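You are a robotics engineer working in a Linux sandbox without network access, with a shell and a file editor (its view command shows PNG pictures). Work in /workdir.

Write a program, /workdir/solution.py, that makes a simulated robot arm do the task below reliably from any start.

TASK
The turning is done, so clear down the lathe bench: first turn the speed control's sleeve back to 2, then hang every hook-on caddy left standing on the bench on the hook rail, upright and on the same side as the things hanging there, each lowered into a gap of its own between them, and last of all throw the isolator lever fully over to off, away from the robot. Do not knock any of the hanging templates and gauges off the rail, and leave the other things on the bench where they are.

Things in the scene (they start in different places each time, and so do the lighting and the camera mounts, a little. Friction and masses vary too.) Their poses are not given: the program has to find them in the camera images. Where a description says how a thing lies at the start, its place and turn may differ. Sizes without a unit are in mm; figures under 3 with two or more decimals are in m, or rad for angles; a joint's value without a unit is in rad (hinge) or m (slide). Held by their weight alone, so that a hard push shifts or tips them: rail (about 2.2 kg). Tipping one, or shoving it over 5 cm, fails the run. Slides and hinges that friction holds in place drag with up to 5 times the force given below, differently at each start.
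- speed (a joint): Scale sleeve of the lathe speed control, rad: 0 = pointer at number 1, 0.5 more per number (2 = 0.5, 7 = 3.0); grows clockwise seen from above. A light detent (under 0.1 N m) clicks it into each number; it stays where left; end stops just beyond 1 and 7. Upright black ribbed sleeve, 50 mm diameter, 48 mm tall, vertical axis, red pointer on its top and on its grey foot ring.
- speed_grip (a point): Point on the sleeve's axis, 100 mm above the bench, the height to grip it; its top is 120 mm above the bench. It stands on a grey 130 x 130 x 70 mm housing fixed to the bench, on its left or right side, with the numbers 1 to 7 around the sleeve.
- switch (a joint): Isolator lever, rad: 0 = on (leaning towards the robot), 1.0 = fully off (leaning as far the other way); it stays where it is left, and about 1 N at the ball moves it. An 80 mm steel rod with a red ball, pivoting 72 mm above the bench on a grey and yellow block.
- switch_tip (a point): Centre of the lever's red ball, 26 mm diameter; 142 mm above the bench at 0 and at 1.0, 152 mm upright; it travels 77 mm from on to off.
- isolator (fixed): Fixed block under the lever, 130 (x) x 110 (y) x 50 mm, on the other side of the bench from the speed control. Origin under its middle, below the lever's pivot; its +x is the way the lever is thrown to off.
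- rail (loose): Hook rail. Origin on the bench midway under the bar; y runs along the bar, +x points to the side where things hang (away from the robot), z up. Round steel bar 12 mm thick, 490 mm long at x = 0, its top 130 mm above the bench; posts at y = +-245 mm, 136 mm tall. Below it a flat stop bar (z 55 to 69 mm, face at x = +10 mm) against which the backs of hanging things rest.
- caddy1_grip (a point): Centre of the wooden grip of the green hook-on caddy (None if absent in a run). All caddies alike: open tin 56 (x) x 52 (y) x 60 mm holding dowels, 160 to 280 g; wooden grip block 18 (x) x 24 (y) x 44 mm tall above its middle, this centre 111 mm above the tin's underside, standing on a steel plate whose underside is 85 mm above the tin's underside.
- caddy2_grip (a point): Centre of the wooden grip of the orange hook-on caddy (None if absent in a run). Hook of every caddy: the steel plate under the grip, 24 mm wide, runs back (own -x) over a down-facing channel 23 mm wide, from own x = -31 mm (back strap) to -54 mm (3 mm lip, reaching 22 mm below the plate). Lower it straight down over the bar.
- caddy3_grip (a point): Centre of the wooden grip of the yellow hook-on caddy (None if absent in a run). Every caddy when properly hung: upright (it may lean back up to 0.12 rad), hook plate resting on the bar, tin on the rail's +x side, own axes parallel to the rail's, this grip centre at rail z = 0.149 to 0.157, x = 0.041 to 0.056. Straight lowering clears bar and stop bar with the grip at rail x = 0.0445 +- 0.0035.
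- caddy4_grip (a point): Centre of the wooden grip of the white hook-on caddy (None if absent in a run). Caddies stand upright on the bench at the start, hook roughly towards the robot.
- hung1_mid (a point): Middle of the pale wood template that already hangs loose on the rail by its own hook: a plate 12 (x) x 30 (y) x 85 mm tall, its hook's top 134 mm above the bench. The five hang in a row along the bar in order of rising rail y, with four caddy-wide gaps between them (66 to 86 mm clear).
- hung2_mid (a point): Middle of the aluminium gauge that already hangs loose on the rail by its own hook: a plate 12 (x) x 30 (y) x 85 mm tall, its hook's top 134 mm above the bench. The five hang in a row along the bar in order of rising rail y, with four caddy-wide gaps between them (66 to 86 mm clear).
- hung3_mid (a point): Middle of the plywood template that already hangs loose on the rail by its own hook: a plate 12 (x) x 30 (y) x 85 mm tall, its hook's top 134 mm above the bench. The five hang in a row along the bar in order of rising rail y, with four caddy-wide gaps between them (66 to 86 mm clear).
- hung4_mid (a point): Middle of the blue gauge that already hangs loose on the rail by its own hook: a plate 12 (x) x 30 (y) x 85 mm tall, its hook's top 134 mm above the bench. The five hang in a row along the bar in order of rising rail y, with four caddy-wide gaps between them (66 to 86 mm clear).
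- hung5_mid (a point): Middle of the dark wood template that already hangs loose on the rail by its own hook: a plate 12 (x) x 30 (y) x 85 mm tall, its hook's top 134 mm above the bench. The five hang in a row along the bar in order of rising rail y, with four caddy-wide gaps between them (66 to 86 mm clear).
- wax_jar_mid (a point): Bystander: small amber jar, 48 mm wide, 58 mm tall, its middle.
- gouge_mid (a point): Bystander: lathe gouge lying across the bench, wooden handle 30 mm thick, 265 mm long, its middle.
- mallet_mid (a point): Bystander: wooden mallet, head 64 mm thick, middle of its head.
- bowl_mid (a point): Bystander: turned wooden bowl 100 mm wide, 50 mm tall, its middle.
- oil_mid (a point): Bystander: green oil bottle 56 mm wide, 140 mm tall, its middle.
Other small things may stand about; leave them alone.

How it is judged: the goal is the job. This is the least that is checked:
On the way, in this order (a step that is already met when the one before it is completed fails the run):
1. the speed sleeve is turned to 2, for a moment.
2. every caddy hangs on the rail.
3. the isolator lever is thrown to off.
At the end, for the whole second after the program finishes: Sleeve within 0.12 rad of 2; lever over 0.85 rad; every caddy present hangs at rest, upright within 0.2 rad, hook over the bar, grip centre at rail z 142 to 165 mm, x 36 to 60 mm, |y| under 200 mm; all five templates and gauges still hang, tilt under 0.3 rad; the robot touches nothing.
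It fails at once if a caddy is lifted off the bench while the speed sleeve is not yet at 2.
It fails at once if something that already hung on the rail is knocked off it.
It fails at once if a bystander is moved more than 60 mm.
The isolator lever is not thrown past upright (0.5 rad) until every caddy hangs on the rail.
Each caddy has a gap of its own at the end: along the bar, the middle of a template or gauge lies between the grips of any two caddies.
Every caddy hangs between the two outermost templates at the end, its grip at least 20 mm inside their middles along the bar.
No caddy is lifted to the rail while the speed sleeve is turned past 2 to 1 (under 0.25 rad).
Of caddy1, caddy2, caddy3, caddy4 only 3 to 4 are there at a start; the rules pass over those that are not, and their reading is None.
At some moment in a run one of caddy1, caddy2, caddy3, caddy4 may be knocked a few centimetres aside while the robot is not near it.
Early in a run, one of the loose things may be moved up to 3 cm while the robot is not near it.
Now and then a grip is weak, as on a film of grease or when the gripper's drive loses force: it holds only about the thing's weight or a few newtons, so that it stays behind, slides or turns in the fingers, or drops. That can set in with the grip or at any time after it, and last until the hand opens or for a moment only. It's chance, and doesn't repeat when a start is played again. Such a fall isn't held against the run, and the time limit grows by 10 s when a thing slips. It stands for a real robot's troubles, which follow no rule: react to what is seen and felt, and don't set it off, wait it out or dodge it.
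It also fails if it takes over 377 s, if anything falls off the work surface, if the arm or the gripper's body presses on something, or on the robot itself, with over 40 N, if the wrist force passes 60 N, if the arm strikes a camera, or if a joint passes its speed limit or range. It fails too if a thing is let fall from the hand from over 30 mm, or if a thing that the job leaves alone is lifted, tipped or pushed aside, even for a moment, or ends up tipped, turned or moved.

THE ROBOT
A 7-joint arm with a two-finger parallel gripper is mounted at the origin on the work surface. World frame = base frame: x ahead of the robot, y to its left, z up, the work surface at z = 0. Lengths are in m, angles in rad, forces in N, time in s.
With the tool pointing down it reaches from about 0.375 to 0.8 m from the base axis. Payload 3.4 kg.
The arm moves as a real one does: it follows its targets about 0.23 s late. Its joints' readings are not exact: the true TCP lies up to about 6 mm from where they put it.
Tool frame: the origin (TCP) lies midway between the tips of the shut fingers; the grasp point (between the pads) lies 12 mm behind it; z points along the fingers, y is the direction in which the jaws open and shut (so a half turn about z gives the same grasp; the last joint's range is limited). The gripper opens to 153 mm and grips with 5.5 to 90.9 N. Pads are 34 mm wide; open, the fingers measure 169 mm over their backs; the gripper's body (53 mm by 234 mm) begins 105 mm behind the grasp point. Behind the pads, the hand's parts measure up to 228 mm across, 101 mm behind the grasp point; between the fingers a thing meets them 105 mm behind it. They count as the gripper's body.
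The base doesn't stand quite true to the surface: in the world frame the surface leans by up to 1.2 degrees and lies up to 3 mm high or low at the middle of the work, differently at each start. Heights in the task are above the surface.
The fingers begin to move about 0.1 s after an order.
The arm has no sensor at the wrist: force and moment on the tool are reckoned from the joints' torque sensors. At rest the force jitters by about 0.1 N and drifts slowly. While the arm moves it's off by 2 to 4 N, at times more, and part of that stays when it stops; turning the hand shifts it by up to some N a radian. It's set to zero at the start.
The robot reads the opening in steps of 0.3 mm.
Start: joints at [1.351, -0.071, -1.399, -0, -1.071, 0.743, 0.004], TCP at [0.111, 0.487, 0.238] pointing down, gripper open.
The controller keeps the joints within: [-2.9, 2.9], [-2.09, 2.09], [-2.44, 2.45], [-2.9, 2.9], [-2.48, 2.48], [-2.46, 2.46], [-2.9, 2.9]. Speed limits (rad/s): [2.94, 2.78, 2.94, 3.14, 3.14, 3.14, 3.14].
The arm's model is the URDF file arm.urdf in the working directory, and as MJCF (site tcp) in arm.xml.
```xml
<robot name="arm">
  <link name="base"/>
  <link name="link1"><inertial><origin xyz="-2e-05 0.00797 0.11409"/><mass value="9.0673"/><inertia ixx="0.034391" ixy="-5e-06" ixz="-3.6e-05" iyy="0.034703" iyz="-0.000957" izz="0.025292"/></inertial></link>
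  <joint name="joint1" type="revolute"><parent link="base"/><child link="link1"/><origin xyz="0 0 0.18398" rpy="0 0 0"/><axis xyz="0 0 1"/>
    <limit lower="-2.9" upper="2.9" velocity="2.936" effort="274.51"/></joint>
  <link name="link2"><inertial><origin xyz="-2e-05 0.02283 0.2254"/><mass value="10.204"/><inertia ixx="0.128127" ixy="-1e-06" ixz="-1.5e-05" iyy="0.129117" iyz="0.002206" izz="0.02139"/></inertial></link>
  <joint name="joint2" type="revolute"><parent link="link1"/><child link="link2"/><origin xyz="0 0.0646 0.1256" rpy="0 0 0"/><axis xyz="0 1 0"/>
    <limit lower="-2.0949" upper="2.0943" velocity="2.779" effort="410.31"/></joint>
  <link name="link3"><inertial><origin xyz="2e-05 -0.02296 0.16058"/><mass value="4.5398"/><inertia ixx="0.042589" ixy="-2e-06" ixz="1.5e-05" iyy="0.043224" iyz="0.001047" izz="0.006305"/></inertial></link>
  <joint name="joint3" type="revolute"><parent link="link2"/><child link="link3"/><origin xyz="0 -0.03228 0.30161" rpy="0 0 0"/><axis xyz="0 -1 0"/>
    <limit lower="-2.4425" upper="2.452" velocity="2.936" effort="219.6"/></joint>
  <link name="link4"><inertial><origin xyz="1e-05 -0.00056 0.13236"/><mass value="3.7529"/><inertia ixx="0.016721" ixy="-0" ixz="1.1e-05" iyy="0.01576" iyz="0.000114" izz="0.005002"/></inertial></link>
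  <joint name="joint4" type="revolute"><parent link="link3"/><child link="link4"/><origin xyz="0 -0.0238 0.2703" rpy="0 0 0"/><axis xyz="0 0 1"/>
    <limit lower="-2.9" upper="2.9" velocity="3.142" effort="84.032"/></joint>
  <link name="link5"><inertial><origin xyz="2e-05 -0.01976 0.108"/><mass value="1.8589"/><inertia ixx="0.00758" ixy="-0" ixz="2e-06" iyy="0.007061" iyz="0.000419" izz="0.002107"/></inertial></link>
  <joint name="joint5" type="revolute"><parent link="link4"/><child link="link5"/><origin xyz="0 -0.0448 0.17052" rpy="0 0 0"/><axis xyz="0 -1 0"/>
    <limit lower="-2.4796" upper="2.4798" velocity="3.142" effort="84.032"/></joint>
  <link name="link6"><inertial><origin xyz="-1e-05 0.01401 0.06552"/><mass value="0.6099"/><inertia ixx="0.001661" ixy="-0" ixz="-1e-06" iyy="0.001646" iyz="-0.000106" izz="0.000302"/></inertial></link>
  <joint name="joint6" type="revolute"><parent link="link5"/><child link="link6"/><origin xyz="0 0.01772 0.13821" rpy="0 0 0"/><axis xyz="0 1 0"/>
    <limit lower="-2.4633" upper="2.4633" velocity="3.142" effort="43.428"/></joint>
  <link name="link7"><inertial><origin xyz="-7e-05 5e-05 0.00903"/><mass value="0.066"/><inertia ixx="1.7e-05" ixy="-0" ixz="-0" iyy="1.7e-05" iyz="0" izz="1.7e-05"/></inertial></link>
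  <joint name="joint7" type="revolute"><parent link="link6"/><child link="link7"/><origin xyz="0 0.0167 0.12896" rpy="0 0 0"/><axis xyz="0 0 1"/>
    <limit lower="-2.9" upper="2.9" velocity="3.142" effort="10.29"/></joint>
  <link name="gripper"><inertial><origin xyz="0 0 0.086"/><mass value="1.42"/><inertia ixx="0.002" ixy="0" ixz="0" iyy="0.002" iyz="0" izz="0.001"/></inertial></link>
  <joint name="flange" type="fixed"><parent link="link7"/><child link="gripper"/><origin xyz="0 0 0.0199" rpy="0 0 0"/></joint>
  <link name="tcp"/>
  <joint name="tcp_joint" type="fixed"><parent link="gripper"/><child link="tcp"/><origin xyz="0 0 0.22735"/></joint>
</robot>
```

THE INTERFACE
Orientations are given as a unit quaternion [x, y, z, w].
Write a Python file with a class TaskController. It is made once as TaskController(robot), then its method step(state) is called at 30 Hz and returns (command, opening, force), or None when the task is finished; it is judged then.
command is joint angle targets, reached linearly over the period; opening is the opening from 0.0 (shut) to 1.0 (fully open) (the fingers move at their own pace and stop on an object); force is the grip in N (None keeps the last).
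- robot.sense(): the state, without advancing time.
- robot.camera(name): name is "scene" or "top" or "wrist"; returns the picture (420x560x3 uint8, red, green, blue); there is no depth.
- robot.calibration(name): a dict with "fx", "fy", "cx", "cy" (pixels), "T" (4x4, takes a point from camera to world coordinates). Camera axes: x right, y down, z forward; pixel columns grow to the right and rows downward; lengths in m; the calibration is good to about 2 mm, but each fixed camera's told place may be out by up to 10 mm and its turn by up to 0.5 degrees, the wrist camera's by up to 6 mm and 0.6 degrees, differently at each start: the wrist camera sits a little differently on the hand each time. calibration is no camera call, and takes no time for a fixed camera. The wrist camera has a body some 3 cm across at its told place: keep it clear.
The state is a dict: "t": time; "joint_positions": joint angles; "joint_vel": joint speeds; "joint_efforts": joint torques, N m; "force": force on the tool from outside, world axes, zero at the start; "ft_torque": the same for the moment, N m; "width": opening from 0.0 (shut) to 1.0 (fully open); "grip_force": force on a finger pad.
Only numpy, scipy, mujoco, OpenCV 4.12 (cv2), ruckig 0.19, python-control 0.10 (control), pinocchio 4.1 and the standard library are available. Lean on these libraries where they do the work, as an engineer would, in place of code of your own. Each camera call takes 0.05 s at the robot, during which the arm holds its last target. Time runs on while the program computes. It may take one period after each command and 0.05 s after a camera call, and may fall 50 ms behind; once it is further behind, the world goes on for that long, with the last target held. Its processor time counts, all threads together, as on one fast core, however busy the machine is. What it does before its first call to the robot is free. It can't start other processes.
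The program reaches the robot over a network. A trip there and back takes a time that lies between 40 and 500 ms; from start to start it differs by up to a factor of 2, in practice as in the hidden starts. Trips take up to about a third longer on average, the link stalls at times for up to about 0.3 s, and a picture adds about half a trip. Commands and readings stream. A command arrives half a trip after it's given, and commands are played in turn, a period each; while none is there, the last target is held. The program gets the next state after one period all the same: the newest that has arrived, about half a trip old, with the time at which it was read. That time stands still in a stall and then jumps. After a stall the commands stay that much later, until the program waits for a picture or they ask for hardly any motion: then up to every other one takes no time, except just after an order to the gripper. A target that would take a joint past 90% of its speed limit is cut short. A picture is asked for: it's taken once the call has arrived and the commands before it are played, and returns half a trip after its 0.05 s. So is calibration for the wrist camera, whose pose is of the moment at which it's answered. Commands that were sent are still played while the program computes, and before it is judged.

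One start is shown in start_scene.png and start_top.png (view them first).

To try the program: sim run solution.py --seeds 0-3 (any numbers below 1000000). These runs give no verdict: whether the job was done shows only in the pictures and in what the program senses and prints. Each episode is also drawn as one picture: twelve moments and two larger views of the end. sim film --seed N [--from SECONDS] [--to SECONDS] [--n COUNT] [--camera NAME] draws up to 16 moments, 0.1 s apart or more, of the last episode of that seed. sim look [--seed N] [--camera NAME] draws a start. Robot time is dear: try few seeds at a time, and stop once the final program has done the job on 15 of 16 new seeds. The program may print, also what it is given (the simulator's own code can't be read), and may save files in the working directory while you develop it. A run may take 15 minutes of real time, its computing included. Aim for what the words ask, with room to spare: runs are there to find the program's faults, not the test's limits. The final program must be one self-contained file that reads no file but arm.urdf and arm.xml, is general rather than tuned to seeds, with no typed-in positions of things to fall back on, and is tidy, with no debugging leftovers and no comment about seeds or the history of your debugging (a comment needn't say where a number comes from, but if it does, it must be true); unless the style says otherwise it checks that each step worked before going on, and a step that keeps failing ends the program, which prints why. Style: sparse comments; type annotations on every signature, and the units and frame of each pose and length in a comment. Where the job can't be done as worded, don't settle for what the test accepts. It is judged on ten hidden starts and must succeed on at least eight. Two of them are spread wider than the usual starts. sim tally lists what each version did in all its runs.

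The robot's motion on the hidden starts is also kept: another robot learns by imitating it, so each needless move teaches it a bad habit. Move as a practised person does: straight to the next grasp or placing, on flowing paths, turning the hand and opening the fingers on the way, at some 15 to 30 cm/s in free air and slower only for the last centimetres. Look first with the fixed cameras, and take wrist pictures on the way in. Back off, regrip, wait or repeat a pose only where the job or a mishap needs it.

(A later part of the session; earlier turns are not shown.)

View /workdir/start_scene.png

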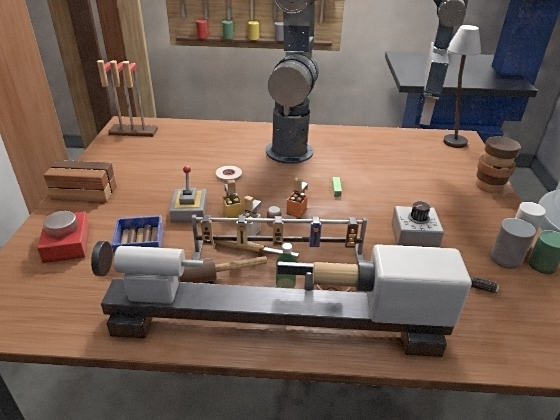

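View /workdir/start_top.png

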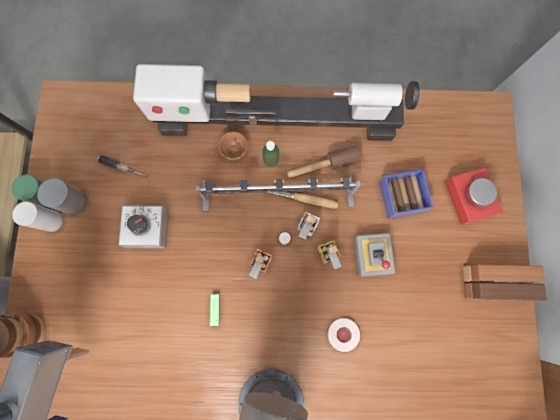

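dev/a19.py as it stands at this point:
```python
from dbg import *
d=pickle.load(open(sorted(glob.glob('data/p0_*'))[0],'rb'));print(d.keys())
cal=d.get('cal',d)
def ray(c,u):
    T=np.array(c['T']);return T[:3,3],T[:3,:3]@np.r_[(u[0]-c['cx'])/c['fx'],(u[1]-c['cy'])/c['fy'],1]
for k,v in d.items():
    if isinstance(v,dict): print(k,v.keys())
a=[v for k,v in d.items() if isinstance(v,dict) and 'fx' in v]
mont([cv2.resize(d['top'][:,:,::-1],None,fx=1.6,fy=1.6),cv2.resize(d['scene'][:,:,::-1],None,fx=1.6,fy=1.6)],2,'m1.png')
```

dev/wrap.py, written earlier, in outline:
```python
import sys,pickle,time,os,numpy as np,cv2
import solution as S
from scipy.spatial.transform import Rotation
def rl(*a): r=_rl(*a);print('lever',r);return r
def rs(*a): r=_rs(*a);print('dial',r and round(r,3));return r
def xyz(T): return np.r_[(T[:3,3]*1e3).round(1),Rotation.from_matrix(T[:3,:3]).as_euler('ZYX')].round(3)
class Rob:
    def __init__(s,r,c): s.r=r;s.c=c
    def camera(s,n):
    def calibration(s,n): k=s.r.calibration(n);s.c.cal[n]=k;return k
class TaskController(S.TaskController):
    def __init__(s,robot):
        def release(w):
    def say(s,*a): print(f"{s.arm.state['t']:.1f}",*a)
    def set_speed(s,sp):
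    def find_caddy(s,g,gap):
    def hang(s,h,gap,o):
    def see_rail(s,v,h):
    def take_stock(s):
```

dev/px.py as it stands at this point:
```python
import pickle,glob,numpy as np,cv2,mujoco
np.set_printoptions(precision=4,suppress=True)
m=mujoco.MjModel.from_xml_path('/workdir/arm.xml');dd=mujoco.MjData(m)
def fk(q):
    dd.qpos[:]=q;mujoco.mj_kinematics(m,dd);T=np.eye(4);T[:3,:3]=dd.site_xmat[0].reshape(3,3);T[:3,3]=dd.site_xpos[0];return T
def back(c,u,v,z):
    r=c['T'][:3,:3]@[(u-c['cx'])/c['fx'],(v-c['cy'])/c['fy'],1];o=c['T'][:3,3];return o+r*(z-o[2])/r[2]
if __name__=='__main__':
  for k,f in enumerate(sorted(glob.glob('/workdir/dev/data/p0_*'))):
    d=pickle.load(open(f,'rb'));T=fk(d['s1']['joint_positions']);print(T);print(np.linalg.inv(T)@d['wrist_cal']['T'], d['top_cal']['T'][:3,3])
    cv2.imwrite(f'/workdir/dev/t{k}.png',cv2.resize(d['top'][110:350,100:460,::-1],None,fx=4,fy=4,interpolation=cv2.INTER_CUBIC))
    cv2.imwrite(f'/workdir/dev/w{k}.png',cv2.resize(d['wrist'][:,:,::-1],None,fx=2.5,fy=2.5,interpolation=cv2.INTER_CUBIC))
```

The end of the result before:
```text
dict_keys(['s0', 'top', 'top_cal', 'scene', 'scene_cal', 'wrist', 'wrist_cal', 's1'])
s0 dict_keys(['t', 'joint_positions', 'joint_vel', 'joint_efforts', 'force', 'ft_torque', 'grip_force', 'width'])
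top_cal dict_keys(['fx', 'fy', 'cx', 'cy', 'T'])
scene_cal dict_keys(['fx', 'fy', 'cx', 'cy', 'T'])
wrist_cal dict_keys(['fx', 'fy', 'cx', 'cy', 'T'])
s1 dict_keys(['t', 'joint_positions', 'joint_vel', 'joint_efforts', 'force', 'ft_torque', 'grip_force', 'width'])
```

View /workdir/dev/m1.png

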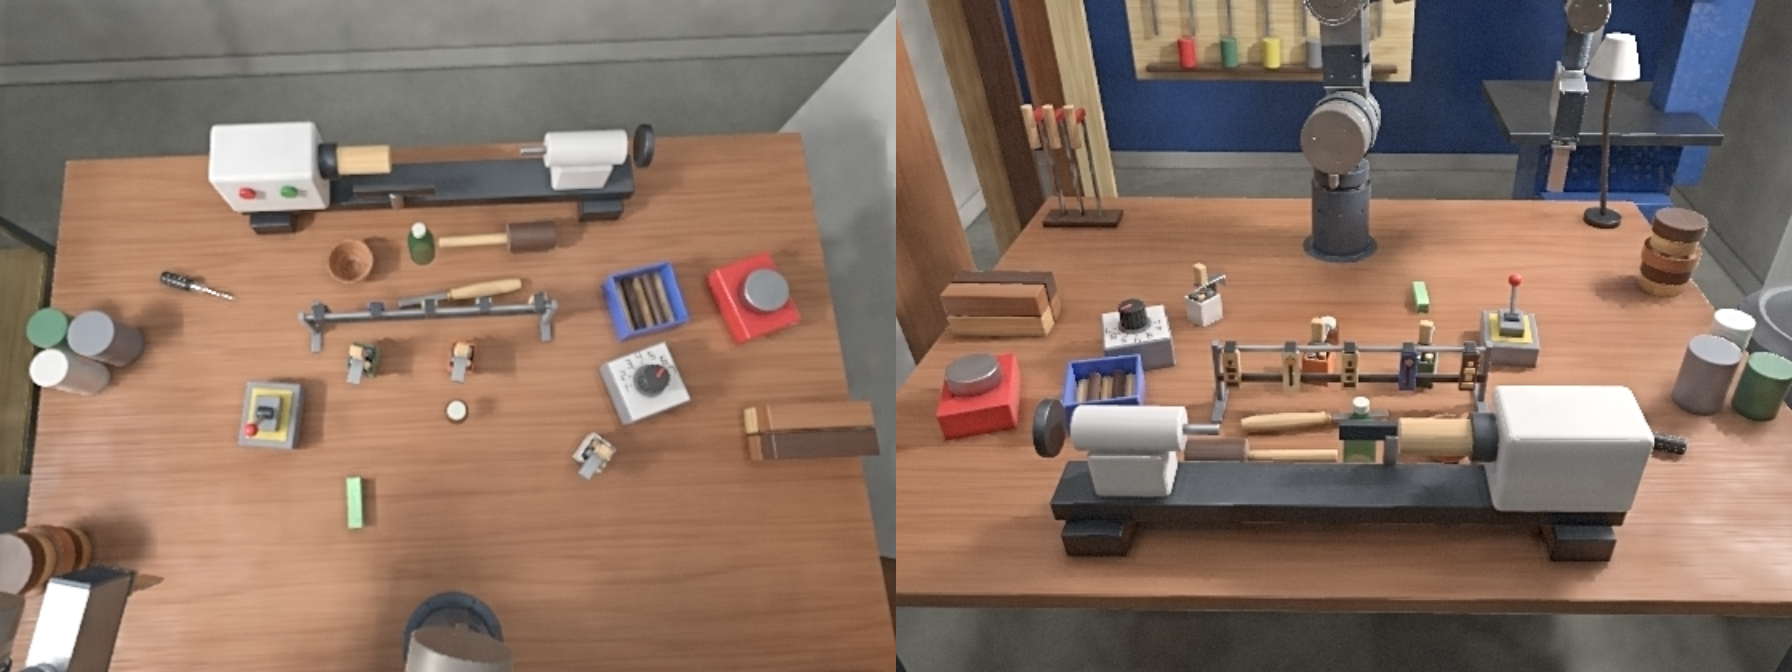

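```bash
cd /workdir/dev && cat >> a19.py <<'E'
for ut,us in (((194.7,110),(375.3,242)),((198,78),(377,276))):
    (p,u),(q,v)=ray(d['top_cal'],ut),ray(d['scene_cal'],us)
    t=np.linalg.lstsq(np.c_[u,-v],q-p,rcond=None)[0];print(p+t[0]*u,q+t[1]*v)
E
python a19.py | tail -2
```

```text
[0.8739 0.2402 0.216 ] [0.8733 0.23   0.2131]
[0.9829 0.2324 0.2098] [0.9821 0.216  0.2054]
```

```bash
cd /workdir && cat > dev/fault.py <<'E'
import sys
sys.path.insert(0,'/workdir/dev');sys.path.insert(0,'/workdir')
import wrap as W, solution as S, numpy as np
class TaskController(W.TaskController):
    """lets go for a moment: 1st carry half way, 3rd carry while lowering"""
    n=0;left=0;armed=False;low=False
    def hang(s,h,gap,o):
        s.n+=1;s.o=o;s.g=s.rail@s.seat(gap)[0];s.armed=s.n in(1,3);s.low=False
        return (yield from super().hang(h,gap,o))
    def lower(s,gap,goal):
        s.low=True;s.gz=goal[2];return (yield from super().lower(gap,goal))
    def step(s,st):
        r=super().step(st)
        if r is None: return r
        T=S.tool_pose(s.arm.place)
        if s.armed and ((s.n==1 and S.apart(T,s.o)>0.025) or (s.n==3 and s.low and T[2,3]<s.gz+.07)):
            s.armed=False;s.left=7;s.say('FAULT',s.n)
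        if s.left: s.left-=1;return r[0],0.0215/S.FULL_OPENING,r[2]
        return r
E
(sim run dev/wrap.py --seeds 103 > dev/o103.txt 2>&1 & sim run dev/wrap.py --seeds 24 > dev/o24.txt 2>&1 & sim run dev/fault.py --seeds 8 > dev/o8.txt 2>&1 & wait); cat dev/o103.txt dev/o24.txt dev/o8.txt | cut -c1-240
```

```text
seed 103: ran (63.58 s, 1.55 s of it while the program computed)
  peaks (forces smoothed over 0.04 s; joint_speed as a share of its limit): {'wrist_N': 12.05, 'joint_speed': 0.51}
  printed:
    dial 2.859
    dial 2.991
    dial 0.501
    12.1 speed 2.86 [ 439.2   -370.2     -8.8      0.089   -0.      -0.003] [-0.007 -0.023]
    15.1 found [ 413.8   -138.1     -0.187] -> [ 419.1   -138.3     -3.8     -0.21    -0.015   -0.007]
    20.0  inhand [-0.3   -0.    -1.1   -0.004 -0.001 -0.004] rail [666.9   -44.8    -3.5    -0.075   0.002  -0.001] [-216.  -104.1   -5.8  100.   207. ] {'oil bottle': array([0.138, 0.075])}
    22.7 hang 0 True room 180.3
    25.1 found [ 569.    -186.2     -0.476] -> [ 573.8   -188.      -2.3     -0.499   -0.002   -0.005]
    29.6  inhand [-0.1    1.    -0.3   -0.003 -0.002 -0.002] rail [664.4   -42.7    -1.4    -0.073   0.006  -0.   ] [-216.  -104.1   -7.2  100.6  207. ] {'oil bottle': array([0.136, 0.075])}
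    32.0 hang 1 True room 93.7
    35.1 found [428.9   101.7     0.562] -> [447.1    70.9    -3.7     0.512  -0.009  -0.006]
    40.2  inhand [-0.2    0.4   -0.9   -0.005 -0.001 -0.004] rail [663.6   -43.6    -1.1    -0.074   0.005  -0.   ] [-216.  -104.1   -7.2  101.4  207.3] {'oil bottle': array([0.136, 0.077])}
    42.8 hang 2 True room 34.3
    45.9 found [561.2   314.2     0.605] -> [573.5   315.5    -2.5     0.555  -0.005  -0.004]
    50.9  inhand [-0.3   -0.3    1.1   -0.006 -0.002 -0.007] rail [662.5   -43.7    -1.6    -0.079   0.003   0.   ] [-216.  -104.1   -7.2  101.4  207.1] {'oil bottle': array([0.138, 0.074])}
    53.4 hang 3 True room 56.2
    56.2 stock {0: array([  49.4  , -160.4  ,    0.014]), 1: array([ 50.2  , -55.   ,   0.007]), 2: array([48.5  , 46.8  , -0.001]), 3: array([ 47.3  , 153.4  ,   0.006])} []
    lever 1.000000000000001
    Done: speed at 2, caddies hung, isolator off.
    /workdir/dev/data/run_1744606639.pkl
seed 103 drawn, picture: /workdir/pics/film_18_103.png
1 run
seed 24: ran (59.47 s, 1.52 s of it while the program computed)
  peaks (forces smoothed over 0.04 s; joint_speed as a share of its limit): {'wrist_N': 13.58, 'joint_speed': 0.48}
  printed:
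    dial 1.845
    dial 1.995
    dial 0.532
    11.8 speed 1.84 [ 430.9   -472.2     -7.5     -0.459   -0.008   -0.004] [ 0.003 -0.021]
    14.9 found [ 523.3   -252.9     -0.581] -> [ 527.3   -248.7     -3.3     -0.547   -0.001    0.007]
    19.5  inhand [-0.3    0.8   -0.2   -0.003 -0.002  0.01 ] rail [523.    103.2    -0.7     0.038   0.006   0.   ] [-212.  -107.7   -0.4  104.   209. ] {'oil bottle': array([ 0.103, -0.127])}
    22.4 hang 0 True room 6.2
    24.9 found [ 406.3   -152.6      0.478] -> [ 410.3   -148.3     -4.       0.481   -0.014    0.002]
    A caddy slipped as it was lifted.
    28.0 hang 1 True room 27.3
    32.0 found [ 410.3   -148.3      0.481] -> [ 421.7   -208.4     -5.3      0.573   -0.013    0.001]
    37.2  inhand [ 0.     1.9    0.6   -0.004 -0.002  0.006] rail [522.8   102.2    -0.2     0.039   0.003   0.   ] [-212.  -107.7   -0.9  105.   209. ] {'oil bottle': array([ 0.103, -0.127])}
    40.0 hang 1 True room 27.0
    43.0 found [391.3   311.2     0.027] -> [402.2   316.4     4.2     0.008  -0.011   0.007]
    47.9  inhand [-0.2    0.6   -0.5   -0.004 -0.001  0.014] rail [522.6   101.1     2.1     0.039   0.005   0.   ] [-212.  -107.7   -0.9  103.8  210. ] {'oil bottle': array([ 0.103, -0.127])}
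    50.6 hang 2 True room 10.3
    51.9 stock {0: array([  48.3  , -166.7  ,    0.004]), 1: array([ 48.1 , -54.4 ,   0.01]), 2: array([47.   , 51.7  ,  0.031])} []
    lever 0.9900000000000011
    Done: speed at 2, caddies hung, isolator off.
    /workdir/dev/data/run_1734576770.pkl
seed 24 drawn, picture: /workdir/pics/film_19_24.png
1 run
seed 8: stopped at 41.90 s: the force at the wrist passed 60 N (41.9 s, 1.65 s of it while the program computed)
  peaks (forces smoothed over 0.04 s; joint_speed as a share of its limit): {'wrist_N': 60.34, 'joint_speed': 0.5}
  printed:
    dial 2.994
    dial 2.98
    dial 0.51
    9.4 speed 2.99 [494.    356.     -6.6    -0.012   0.003  -0.006] [-0.001  0.001]
    12.0 found [472.3  210.1    0.64] -> [475.1   207.5    -0.6     0.635  -0.007  -0.007]
    14.7 FAULT 1
    A caddy fell out of the fingers.
    15.5 hang 3 False room 142.9
    18.3 stock {} [array([459.8  , -16.1  ,   0.   ,  -0.141,   0.   ,   0.   ]), array([511.4  , 116.9  ,   0.   ,  -0.134,   0.   ,   0.   ]), array([ 534.   , -116.7  ,   -0.   ,   -0.212,    0.   ,    0.   ])]
    22.7 stock {} [array([459.9  , -15.9  ,   0.   ,  -0.134,   0.   ,   0.   ]), array([510.6 , 116.7 ,   0.  ,  -0.14,   0.  ,  -0.  ]), array([ 533.4  , -116.5  ,   -0.   ,   -0.211,    0.   ,    0.   ])]
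    25.8 found [510.6  116.7   -0.14] -> [510.4   112.3     0.1    -0.158   0.002  -0.009]
    30.2  inhand [-0.6    0.1   -1.     0.    -0.001 -0.008] rail [590.7   -45.2    -1.      0.002   0.009  -0.   ] [-209.  -106.     3.   103.   221.6] {}
    32.8 hang 3 True room 154.1
    35.4 found [459.9   -15.9    -0.134] -> [459.7   -19.8     1.1    -0.151  -0.005  -0.009]
    39.8  inhand [-0.7    0.3   -0.8   -0.001 -0.002 -0.009] rail [591.6   -36.2     0.5     0.006   0.016   0.   ] [-209.  -106.     3.5  102.8  221.6] {}
    40.8 FAULT 3
seed 8 drawn, picture: /workdir/pics/film_17_8.png
1 run
```

View /workdir/pics/film_17_8.png

```bash
cd /workdir && sim film --seed 8 --from 14.5 --to 16 --n 16; sim film --seed 8 --from 40.4 --to 41.9 --n 16
```

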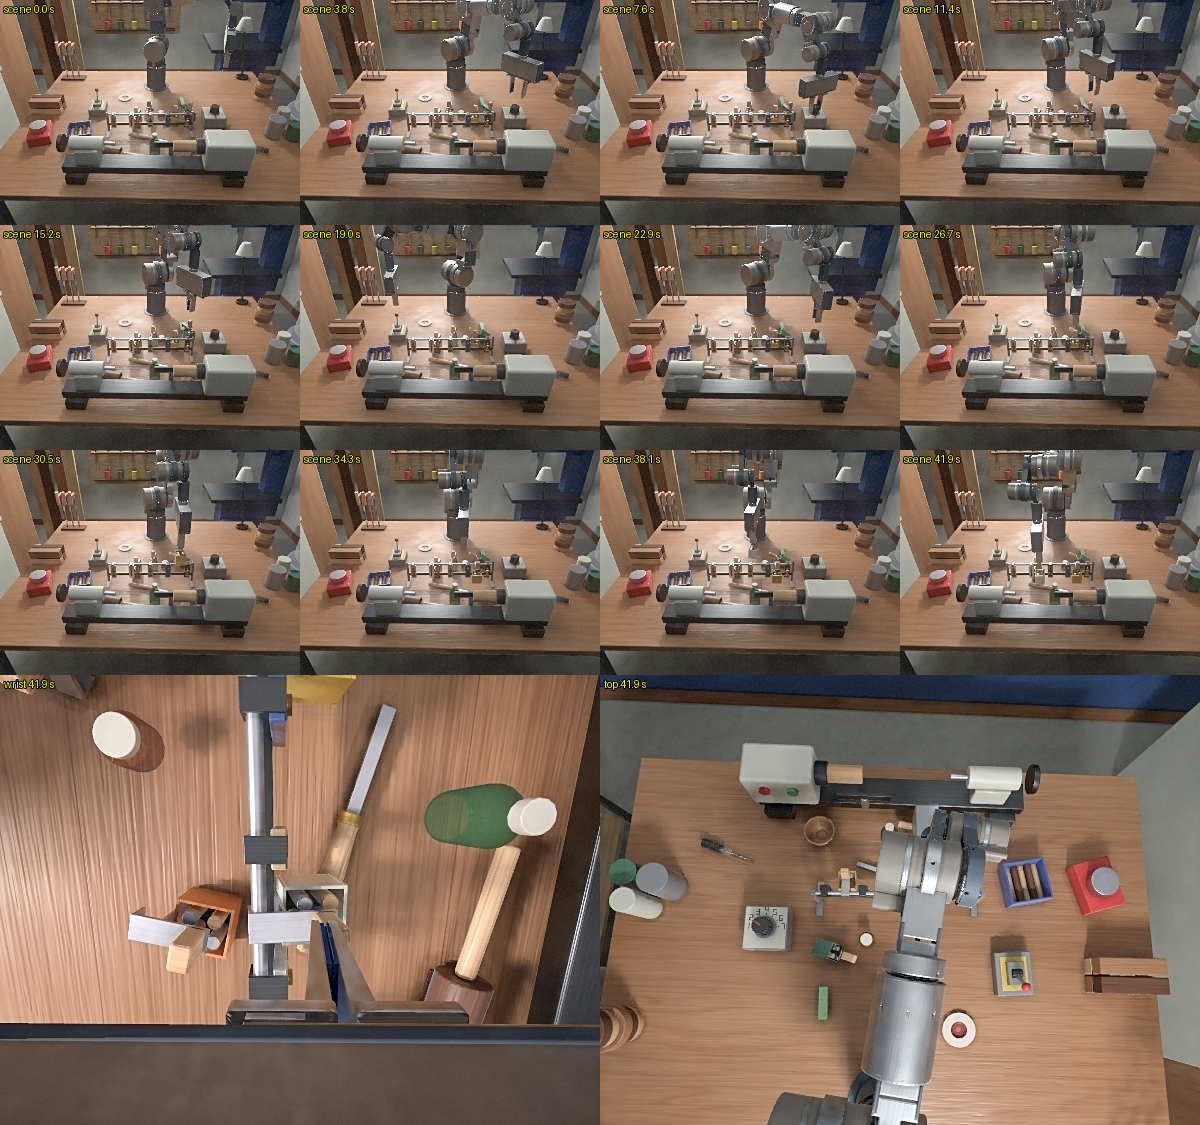

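```text
picture: /workdir/pics/part_2_8.png
picture: /workdir/pics/part_3_8.png
```

```bash
cd /workdir && sim film --seed 24 --from 26 --to 30.5 --n 16 --camera wrist; cd dev; python - <<'E'
import pickle,numpy as np
np.set_printoptions(precision=3,suppress=True,linewidth=200)
d=pickle.load(open('data/run_1734576770.pkl','rb'))
from px import fk
for l in d['log']:
    if 26<l['t']<29.2: print(round(l['t'],2),round(l['width']*153,1),round(l['op']*1e3),round(l['grip_force'],1),np.array(l['force']),l['place'][:3],fk(l['joint_positions'])[:3,3])
E
```

```text
picture: /workdir/pics/part_4_24.png
26.06 46.0 24 0.0 [-0.1844 -1.4077  0.2044] [ 0.4092 -0.1491  0.094 ] [ 0.4089 -0.1494  0.1374]
26.1 46.0 22 0.0 [-0.1528 -1.6615  1.5048] [ 0.4092 -0.1491  0.094 ] [ 0.4089 -0.1493  0.1313]
26.13 46.0 20 0.0 [ 0.1639 -1.6586  0.6616] [ 0.4092 -0.1491  0.094 ] [ 0.4089 -0.1492  0.1266]
26.17 46.0 18 0.0 [-0.0315 -1.7406  0.5139] [ 0.4092 -0.1491  0.094 ] [ 0.4088 -0.1491  0.1218]
26.2 46.0 16 0.0 [-1.1348 -1.5765  0.4238] [ 0.4092 -0.1491  0.094 ] [ 0.4087 -0.149   0.1173]
26.23 46.0 0 0.0 [-1.3364 -1.5798 -0.6192] [ 0.4092 -0.1491  0.094 ] [ 0.4085 -0.1489  0.113 ]
26.25 46.0 0 0.0 [-0.6899 -1.7312 -1.0834] [ 0.4092 -0.1491  0.094 ] [ 0.4084 -0.1489  0.111 ]
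26.28 46.0 0 0.0 [ 0.6002 -2.1877 -1.514 ] [ 0.4092 -0.1491  0.094 ] [ 0.4082 -0.1488  0.1072]
26.32 46.0 0 0.0 [ 0.1626 -2.2133 -1.0109] [ 0.4092 -0.1491  0.094 ] [ 0.4079 -0.1487  0.104 ]
26.36 46.0 0 0.0 [-0.3049 -1.8374 -1.1389] [ 0.4092 -0.1491  0.094 ] [ 0.4078 -0.1486  0.1008]
26.39 46.0 0 0.0 [-0.0561 -1.495  -1.4703] [ 0.4092 -0.1491  0.094 ] [ 0.4079 -0.1487  0.099 ]
26.43 44.3 0 0.0 [-0.422  -1.6499 -0.6042] [ 0.4092 -0.1491  0.094 ] [ 0.4081 -0.1487  0.0974]
26.47 39.9 0 0.0 [-1.0083 -1.8028 -0.7671] [ 0.4092 -0.1491  0.094 ] [ 0.4084 -0.1488  0.0966]
26.5 34.0 0 0.0 [-1.1547 -1.7472 -0.175 ] [ 0.4092 -0.1491  0.094 ] [ 0.4088 -0.149   0.0961]
26.53 27.6 0 0.0 [-0.9876 -1.4673  0.0362] [ 0.4092 -0.1491  0.094 ] [ 0.4091 -0.1491  0.0959]
26.57 22.9 0 0.0 [-0.7784 -1.6073  0.3855] [ 0.4092 -0.1491  0.094 ] [ 0.4094 -0.1492  0.0957]
26.57 22.0 0 0.0 [-0.7704 -1.6848  0.5008] [ 0.4092 -0.1491  0.094 ] [ 0.4095 -0.1492  0.0957]
26.57 22.0 0 0.0 [-0.7704 -1.6848  0.5008] [ 0.4092 -0.1491  0.094 ] [ 0.4095 -0.1492  0.0957]
26.61 19.1 0 0.4 [-0.8895 -1.122   0.3369] [ 0.4092 -0.1491  0.094 ] [ 0.4097 -0.1493  0.0956]
26.64 17.9 0 19.9 [-1.3962 -2.7687  4.5976] [ 0.4092 -0.1491  0.094 ] [ 0.4099 -0.1494  0.0956]
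26.73 17.9 0 19.9 [-2.4241 -3.0175  7.8445] [ 0.4092 -0.1491  0.0942] [ 0.4099 -0.1494  0.0956]
26.77 17.9 0 19.9 [-2.6875 -3.0136  8.4676] [ 0.4092 -0.1491  0.0946] [ 0.4099 -0.1494  0.0956]
26.8 17.9 0 19.9 [-2.8072 -3.0891  8.8878] [ 0.4092 -0.1491  0.0955] [ 0.4099 -0.1494  0.0956]
26.82 17.9 0 11.3 [-0.9785 -1.263   0.7587] [ 0.4092 -0.1491  0.0962] [ 0.4101 -0.1494  0.0955]
26.86 17.9 0 6.4 [-0.7444 -1.9593  0.5277] [ 0.4092 -0.1491  0.0967] [ 0.4102 -0.1494  0.0954]
26.89 17.9 0 5.6 [-0.682  -1.862   0.8969] [ 0.4092 -0.1491  0.097 ] [ 0.41   -0.1493  0.0951]
26.93 17.9 0 5.4 [-0.5625 -1.6327  0.6451] [ 0.4092 -0.1491  0.0972] [ 0.4099 -0.1493  0.0949]
26.96 17.9 0 5.4 [-0.2781 -1.4913  0.1801] [ 0.4092 -0.1491  0.0972] [ 0.4097 -0.1492  0.0946]
27.0 18.2 0 5.4 [-0.387  -1.442   0.1197] [ 0.4092 -0.1491  0.0971] [ 0.4095 -0.1491  0.0943]
27.03 18.2 0 5.4 [-0.3195 -1.6072  0.0572] [ 0.4092 -0.1491  0.0968] [ 0.4093 -0.1491  0.0942]
27.07 18.2 0 5.4 [-0.209  -1.5828  0.109 ] [ 0.4092 -0.1491  0.0964] [ 0.4093 -0.149   0.0941]
27.1 18.2 0 5.4 [-0.0925 -1.7132  0.1631] [ 0.4092 -0.1491  0.0961] [ 0.4092 -0.149   0.094 ]
27.13 18.2 0 5.4 [-0.0637 -1.6464  0.2541] [ 0.4092 -0.1491  0.096 ] [ 0.4092 -0.149   0.094 ]
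27.17 18.2 0 5.4 [-0.1857 -1.653   0.0825] [ 0.4092 -0.1491  0.096 ] [ 0.4092 -0.149   0.094 ]
27.2 18.2 0 5.4 [ 0.2572 -1.7277 -0.5399] [ 0.4092 -0.1491  0.096 ] [ 0.4092 -0.149   0.094 ]
27.23 18.2 0 5.4 [ 0.2234 -1.8455 -0.6938] [ 0.4092 -0.1491  0.096 ] [ 0.4091 -0.149   0.094 ]
27.25 18.2 0 5.4 [ 0.2344 -1.303  -0.6941] [ 0.4092 -0.1491  0.096 ] [ 0.4089 -0.1489  0.0941]
27.28 17.9 0 5.4 [-0.2271 -1.2634 -0.6143] [ 0.4092 -0.1491  0.096 ] [ 0.4088 -0.1489  0.0943]
27.33 17.9 0 7.0 [-0.3906 -0.8318 -1.9555] [ 0.4092 -0.1491  0.096 ] [ 0.4087 -0.1488  0.0948]
27.37 17.9 0 7.0 [-0.6276 -1.034  -2.2662] [ 0.4092 -0.1491  0.096 ] [ 0.4087 -0.1489  0.0952]
27.39 17.9 0 7.0 [-0.1746 -1.1982 -2.6171] [ 0.4092 -0.1491  0.096 ] [ 0.4088 -0.1489  0.0955]
27.41 17.9 0 7.0 [-0.3938 -1.3605 -2.4286] [ 0.4092 -0.1491  0.096 ] [ 0.4089 -0.1489  0.0957]
27.44 17.9 0 7.0 [-0.664  -1.425  -2.0525] [ 0.4092 -0.1491  0.096 ] [ 0.4091 -0.149   0.096 ]
27.48 17.9 46 7.0 [-0.7751 -1.5935 -2.2506] [ 0.4092 -0.1491  0.096 ] [ 0.4093 -0.1491  0.0964]
27.52 17.9 46 7.0 [-0.6384 -1.8011 -2.1855] [ 0.4092 -0.1491  0.096 ] [ 0.4093 -0.1491  0.0965]
27.55 17.9 46 7.0 [-0.5022 -1.8874 -2.0341] [ 0.4092 -0.1491  0.096 ] [ 0.4093 -0.1491  0.0966]
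27.6 17.9 46 7.0 [-0.7284 -1.7577 -2.2007] [ 0.4092 -0.1491  0.096 ] [ 0.4091 -0.149   0.0965]
27.63 17.9 46 7.0 [-0.8197 -1.7732 -2.3293] [ 0.4092 -0.1491  0.096 ] [ 0.409  -0.149   0.0964]
27.66 17.9 46 7.0 [-0.7758 -1.7221 -2.2069] [ 0.4092 -0.1491  0.096 ] [ 0.4091 -0.149   0.0964]
27.69 17.9 46 7.0 [-0.7505 -1.8297 -2.2834] [ 0.4092 -0.1491  0.096 ] [ 0.4091 -0.149   0.0963]
27.73 17.9 46 7.0 [-0.7309 -1.911  -2.1563] [ 0.4092 -0.1491  0.096 ] [ 0.4092 -0.149   0.0962]
27.76 17.9 46 7.0 [-0.8257 -1.8074 -2.112 ] [ 0.4092 -0.1491  0.096 ] [ 0.4092 -0.149   0.0962]
27.81 17.9 46 7.0 [-0.7445 -1.7372 -1.8556] [ 0.4092 -0.1491  0.096 ] [ 0.4092 -0.149   0.0962]
27.84 17.9 46 7.0 [-0.801  -1.7109 -1.8552] [ 0.4092 -0.1491  0.096 ] [ 0.4093 -0.149   0.0962]
27.88 17.9 46 7.0 [-0.9957 -1.7562 -2.0593] [ 0.4092 -0.1491  0.096 ] [ 0.4093 -0.149   0.0962]
27.9 17.9 46 7.0 [-0.9617 -1.6829 -1.9386] [ 0.4092 -0.1491  0.096 ] [ 0.4093 -0.1491  0.0962]
27.93 18.8 46 0.0 [-0.9649 -1.8098  0.0307] [ 0.4092 -0.1491  0.096 ] [ 0.4093 -0.1491  0.0962]
27.96 21.7 46 0.0 [-0.9995 -1.902  -0.2717] [ 0.4092 -0.1491  0.096 ] [ 0.4093 -0.1491  0.0962]
27.99 27.0 46 0.0 [-1.097  -1.9302  0.077 ] [ 0.4092 -0.1491  0.096 ] [ 0.4093 -0.1491  0.0962]
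28.02 33.4 46 0.0 [-1.066  -2.004   0.0867] [ 0.4092 -0.1491  0.0962] [ 0.4093 -0.1491  0.0962]
28.07 40.5 46 0.0 [-1.1427 -1.8627  0.126 ] [ 0.4092 -0.1491  0.0966] [ 0.4094 -0.1491  0.0962]
28.1 43.4 46 0.0 [-1.0323 -1.7914  0.0252] [ 0.4092 -0.1491  0.0974] [ 0.4094 -0.1491  0.0962]
28.13 44.6 46 0.0 [-1.072  -1.8101  0.1748] [ 0.4092 -0.1491  0.0988] [ 0.4094 -0.1491  0.0962]
28.17 45.4 46 0.0 [-1.0087 -1.7131  0.0985] [ 0.4092 -0.1491  0.1008] [ 0.4094 -0.1491  0.0962]
28.2 45.7 46 0.0 [-0.9854 -1.6889  0.1215] [ 0.4092 -0.1491  0.1037] [ 0.4094 -0.1491  0.0962]
28.23 45.7 46 0.0 [-1.0133 -1.6674  0.0612] [ 0.4092 -0.1491  0.1073] [ 0.4094 -0.1491  0.0962]
28.27 46.0 46 0.0 [-1.0131 -1.8087  0.0369] [ 0.4092 -0.1491  0.1118] [ 0.4094 -0.1491  0.0962]
28.29 46.0 46 0.0 [-0.9541 -1.7065 -0.0094] [ 0.4092 -0.1491  0.117 ] [ 0.4094 -0.1491  0.0962]
28.32 46.0 46 0.0 [-1.0991 -1.6655 -0.0569] [ 0.4092 -0.1491  0.1229] [ 0.4094 -0.1491  0.0962]
28.36 46.0 46 0.0 [-1.0114 -1.704  -0.02  ] [ 0.4092 -0.1491  0.1292] [ 0.4094 -0.1491  0.0962]
28.39 46.0 46 0.0 [-1.0804 -1.7042 -0.1301] [ 0.4092 -0.1491  0.1358] [ 0.4094 -0.1491  0.0961]
28.43 46.0 46 0.0 [-1.0944 -1.7244 -0.119 ] [ 0.4092 -0.1491  0.1427] [ 0.4093 -0.1491  0.0961]
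28.47 46.0 46 0.0 [-1.0683 -1.5845 -0.1214] [ 0.4092 -0.1491  0.1496] [ 0.4093 -0.1491  0.0961]
28.5 46.0 46 0.0 [-0.964  -1.4852  0.2383] [ 0.4092 -0.1491  0.1564] [ 0.4092 -0.149   0.0961]
28.52 46.0 46 0.0 [-0.967  -1.3082  0.0686] [ 0.4092 -0.1491  0.1631] [ 0.4091 -0.149   0.0961]
28.56 46.0 46 0.0 [-0.7029 -1.2159 -0.5226] [ 0.4092 -0.1491  0.1694] [ 0.4088 -0.1489  0.0961]
28.59 46.0 46 0.0 [-0.7086 -1.2003 -1.0155] [ 0.4092 -0.1491  0.1752] [ 0.4085 -0.1488  0.0964]
28.63 46.0 46 0.0 [ 0.0681 -1.2371 -1.4312] [ 0.4092 -0.1491  0.1805] [ 0.4082 -0.1487  0.0972]
28.67 46.0 46 0.0 [ 0.1442 -1.4661 -2.0642] [ 0.4092 -0.1491  0.185 ] [ 0.408  -0.1487  0.0983]
28.7 46.0 46 0.0 [ 0.0224 -1.364  -2.1685] [ 0.4092 -0.1491  0.1886] [ 0.4077 -0.1486  0.1001]
28.73 46.0 46 0.0 [-0.2456 -1.9907 -2.8497] [ 0.4092 -0.1491  0.1915] [ 0.4075 -0.1485  0.1026]
28.77 46.0 46 0.0 [-0.818  -1.6831 -2.6328] [ 0.4092 -0.1491  0.1935] [ 0.4075 -0.1485  0.1059]
28.79 46.0 46 0.0 [-1.0288 -1.5697 -2.1125] [ 0.4093 -0.149   0.1949] [ 0.4076 -0.1485  0.1089]
28.82 46.0 46 0.0 [ 0.5906 -1.1491 -1.5666] [ 0.4096 -0.1488  0.1957] [ 0.4079 -0.1486  0.1135]
28.85 46.0 46 0.0 [ 0.2017 -0.9519 -1.3484] [ 0.4099 -0.1486  0.1961] [ 0.4082 -0.1487  0.1174]
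28.88 46.0 46 0.0 [-0.1792 -0.726  -1.263 ] [ 0.4101 -0.1484  0.1963] [ 0.4086 -0.1489  0.1216]
28.91 46.0 46 0.0 [ 0.2536 -0.9151 -0.8961] [ 0.4103 -0.1483  0.1963] [ 0.4091 -0.1491  0.1276]
28.98 46.0 46 0.0 [ 0.4226 -1.0063 -1.506 ] [ 0.4103 -0.1483  0.1963] [ 0.4101 -0.1494  0.1405]
29.01 46.0 46 0.0 [-0.5205 -1.0864 -0.6805] [ 0.4103 -0.1483  0.1963] [ 0.4106 -0.1496  0.1471]
29.01 46.0 46 0.0 [-0.5205 -1.0864 -0.6805] [ 0.4103 -0.1483  0.1963] [ 0.4106 -0.1496  0.1471]
29.03 46.0 46 0.0 [-1.0407 -1.1547 -0.0181] [ 0.4103 -0.1483  0.1963] [ 0.4108 -0.1497  0.152 ]
29.07 46.0 46 0.0 [-0.3352 -1.6274 -0.8382] [ 0.4103 -0.1483  0.1963] [ 0.4112 -0.1499  0.1583]
29.11 46.0 46 0.0 [-0.7685 -2.0222  0.4622] [ 0.4103 -0.1483  0.1963] [ 0.4115 -0.15    0.1659]
29.12 46.0 46 0.0 [-0.3667 -2.2066 -0.0179] [ 0.4103 -0.1483  0.1963] [ 0.4116 -0.15    0.1688]
29.12 46.0 46 0.0 [-0.3667 -2.2066 -0.0179] [ 0.4103 -0.1483  0.1963] [ 0.4116 -0.15    0.1688]
```

View /workdir/pics/part_4_24.png

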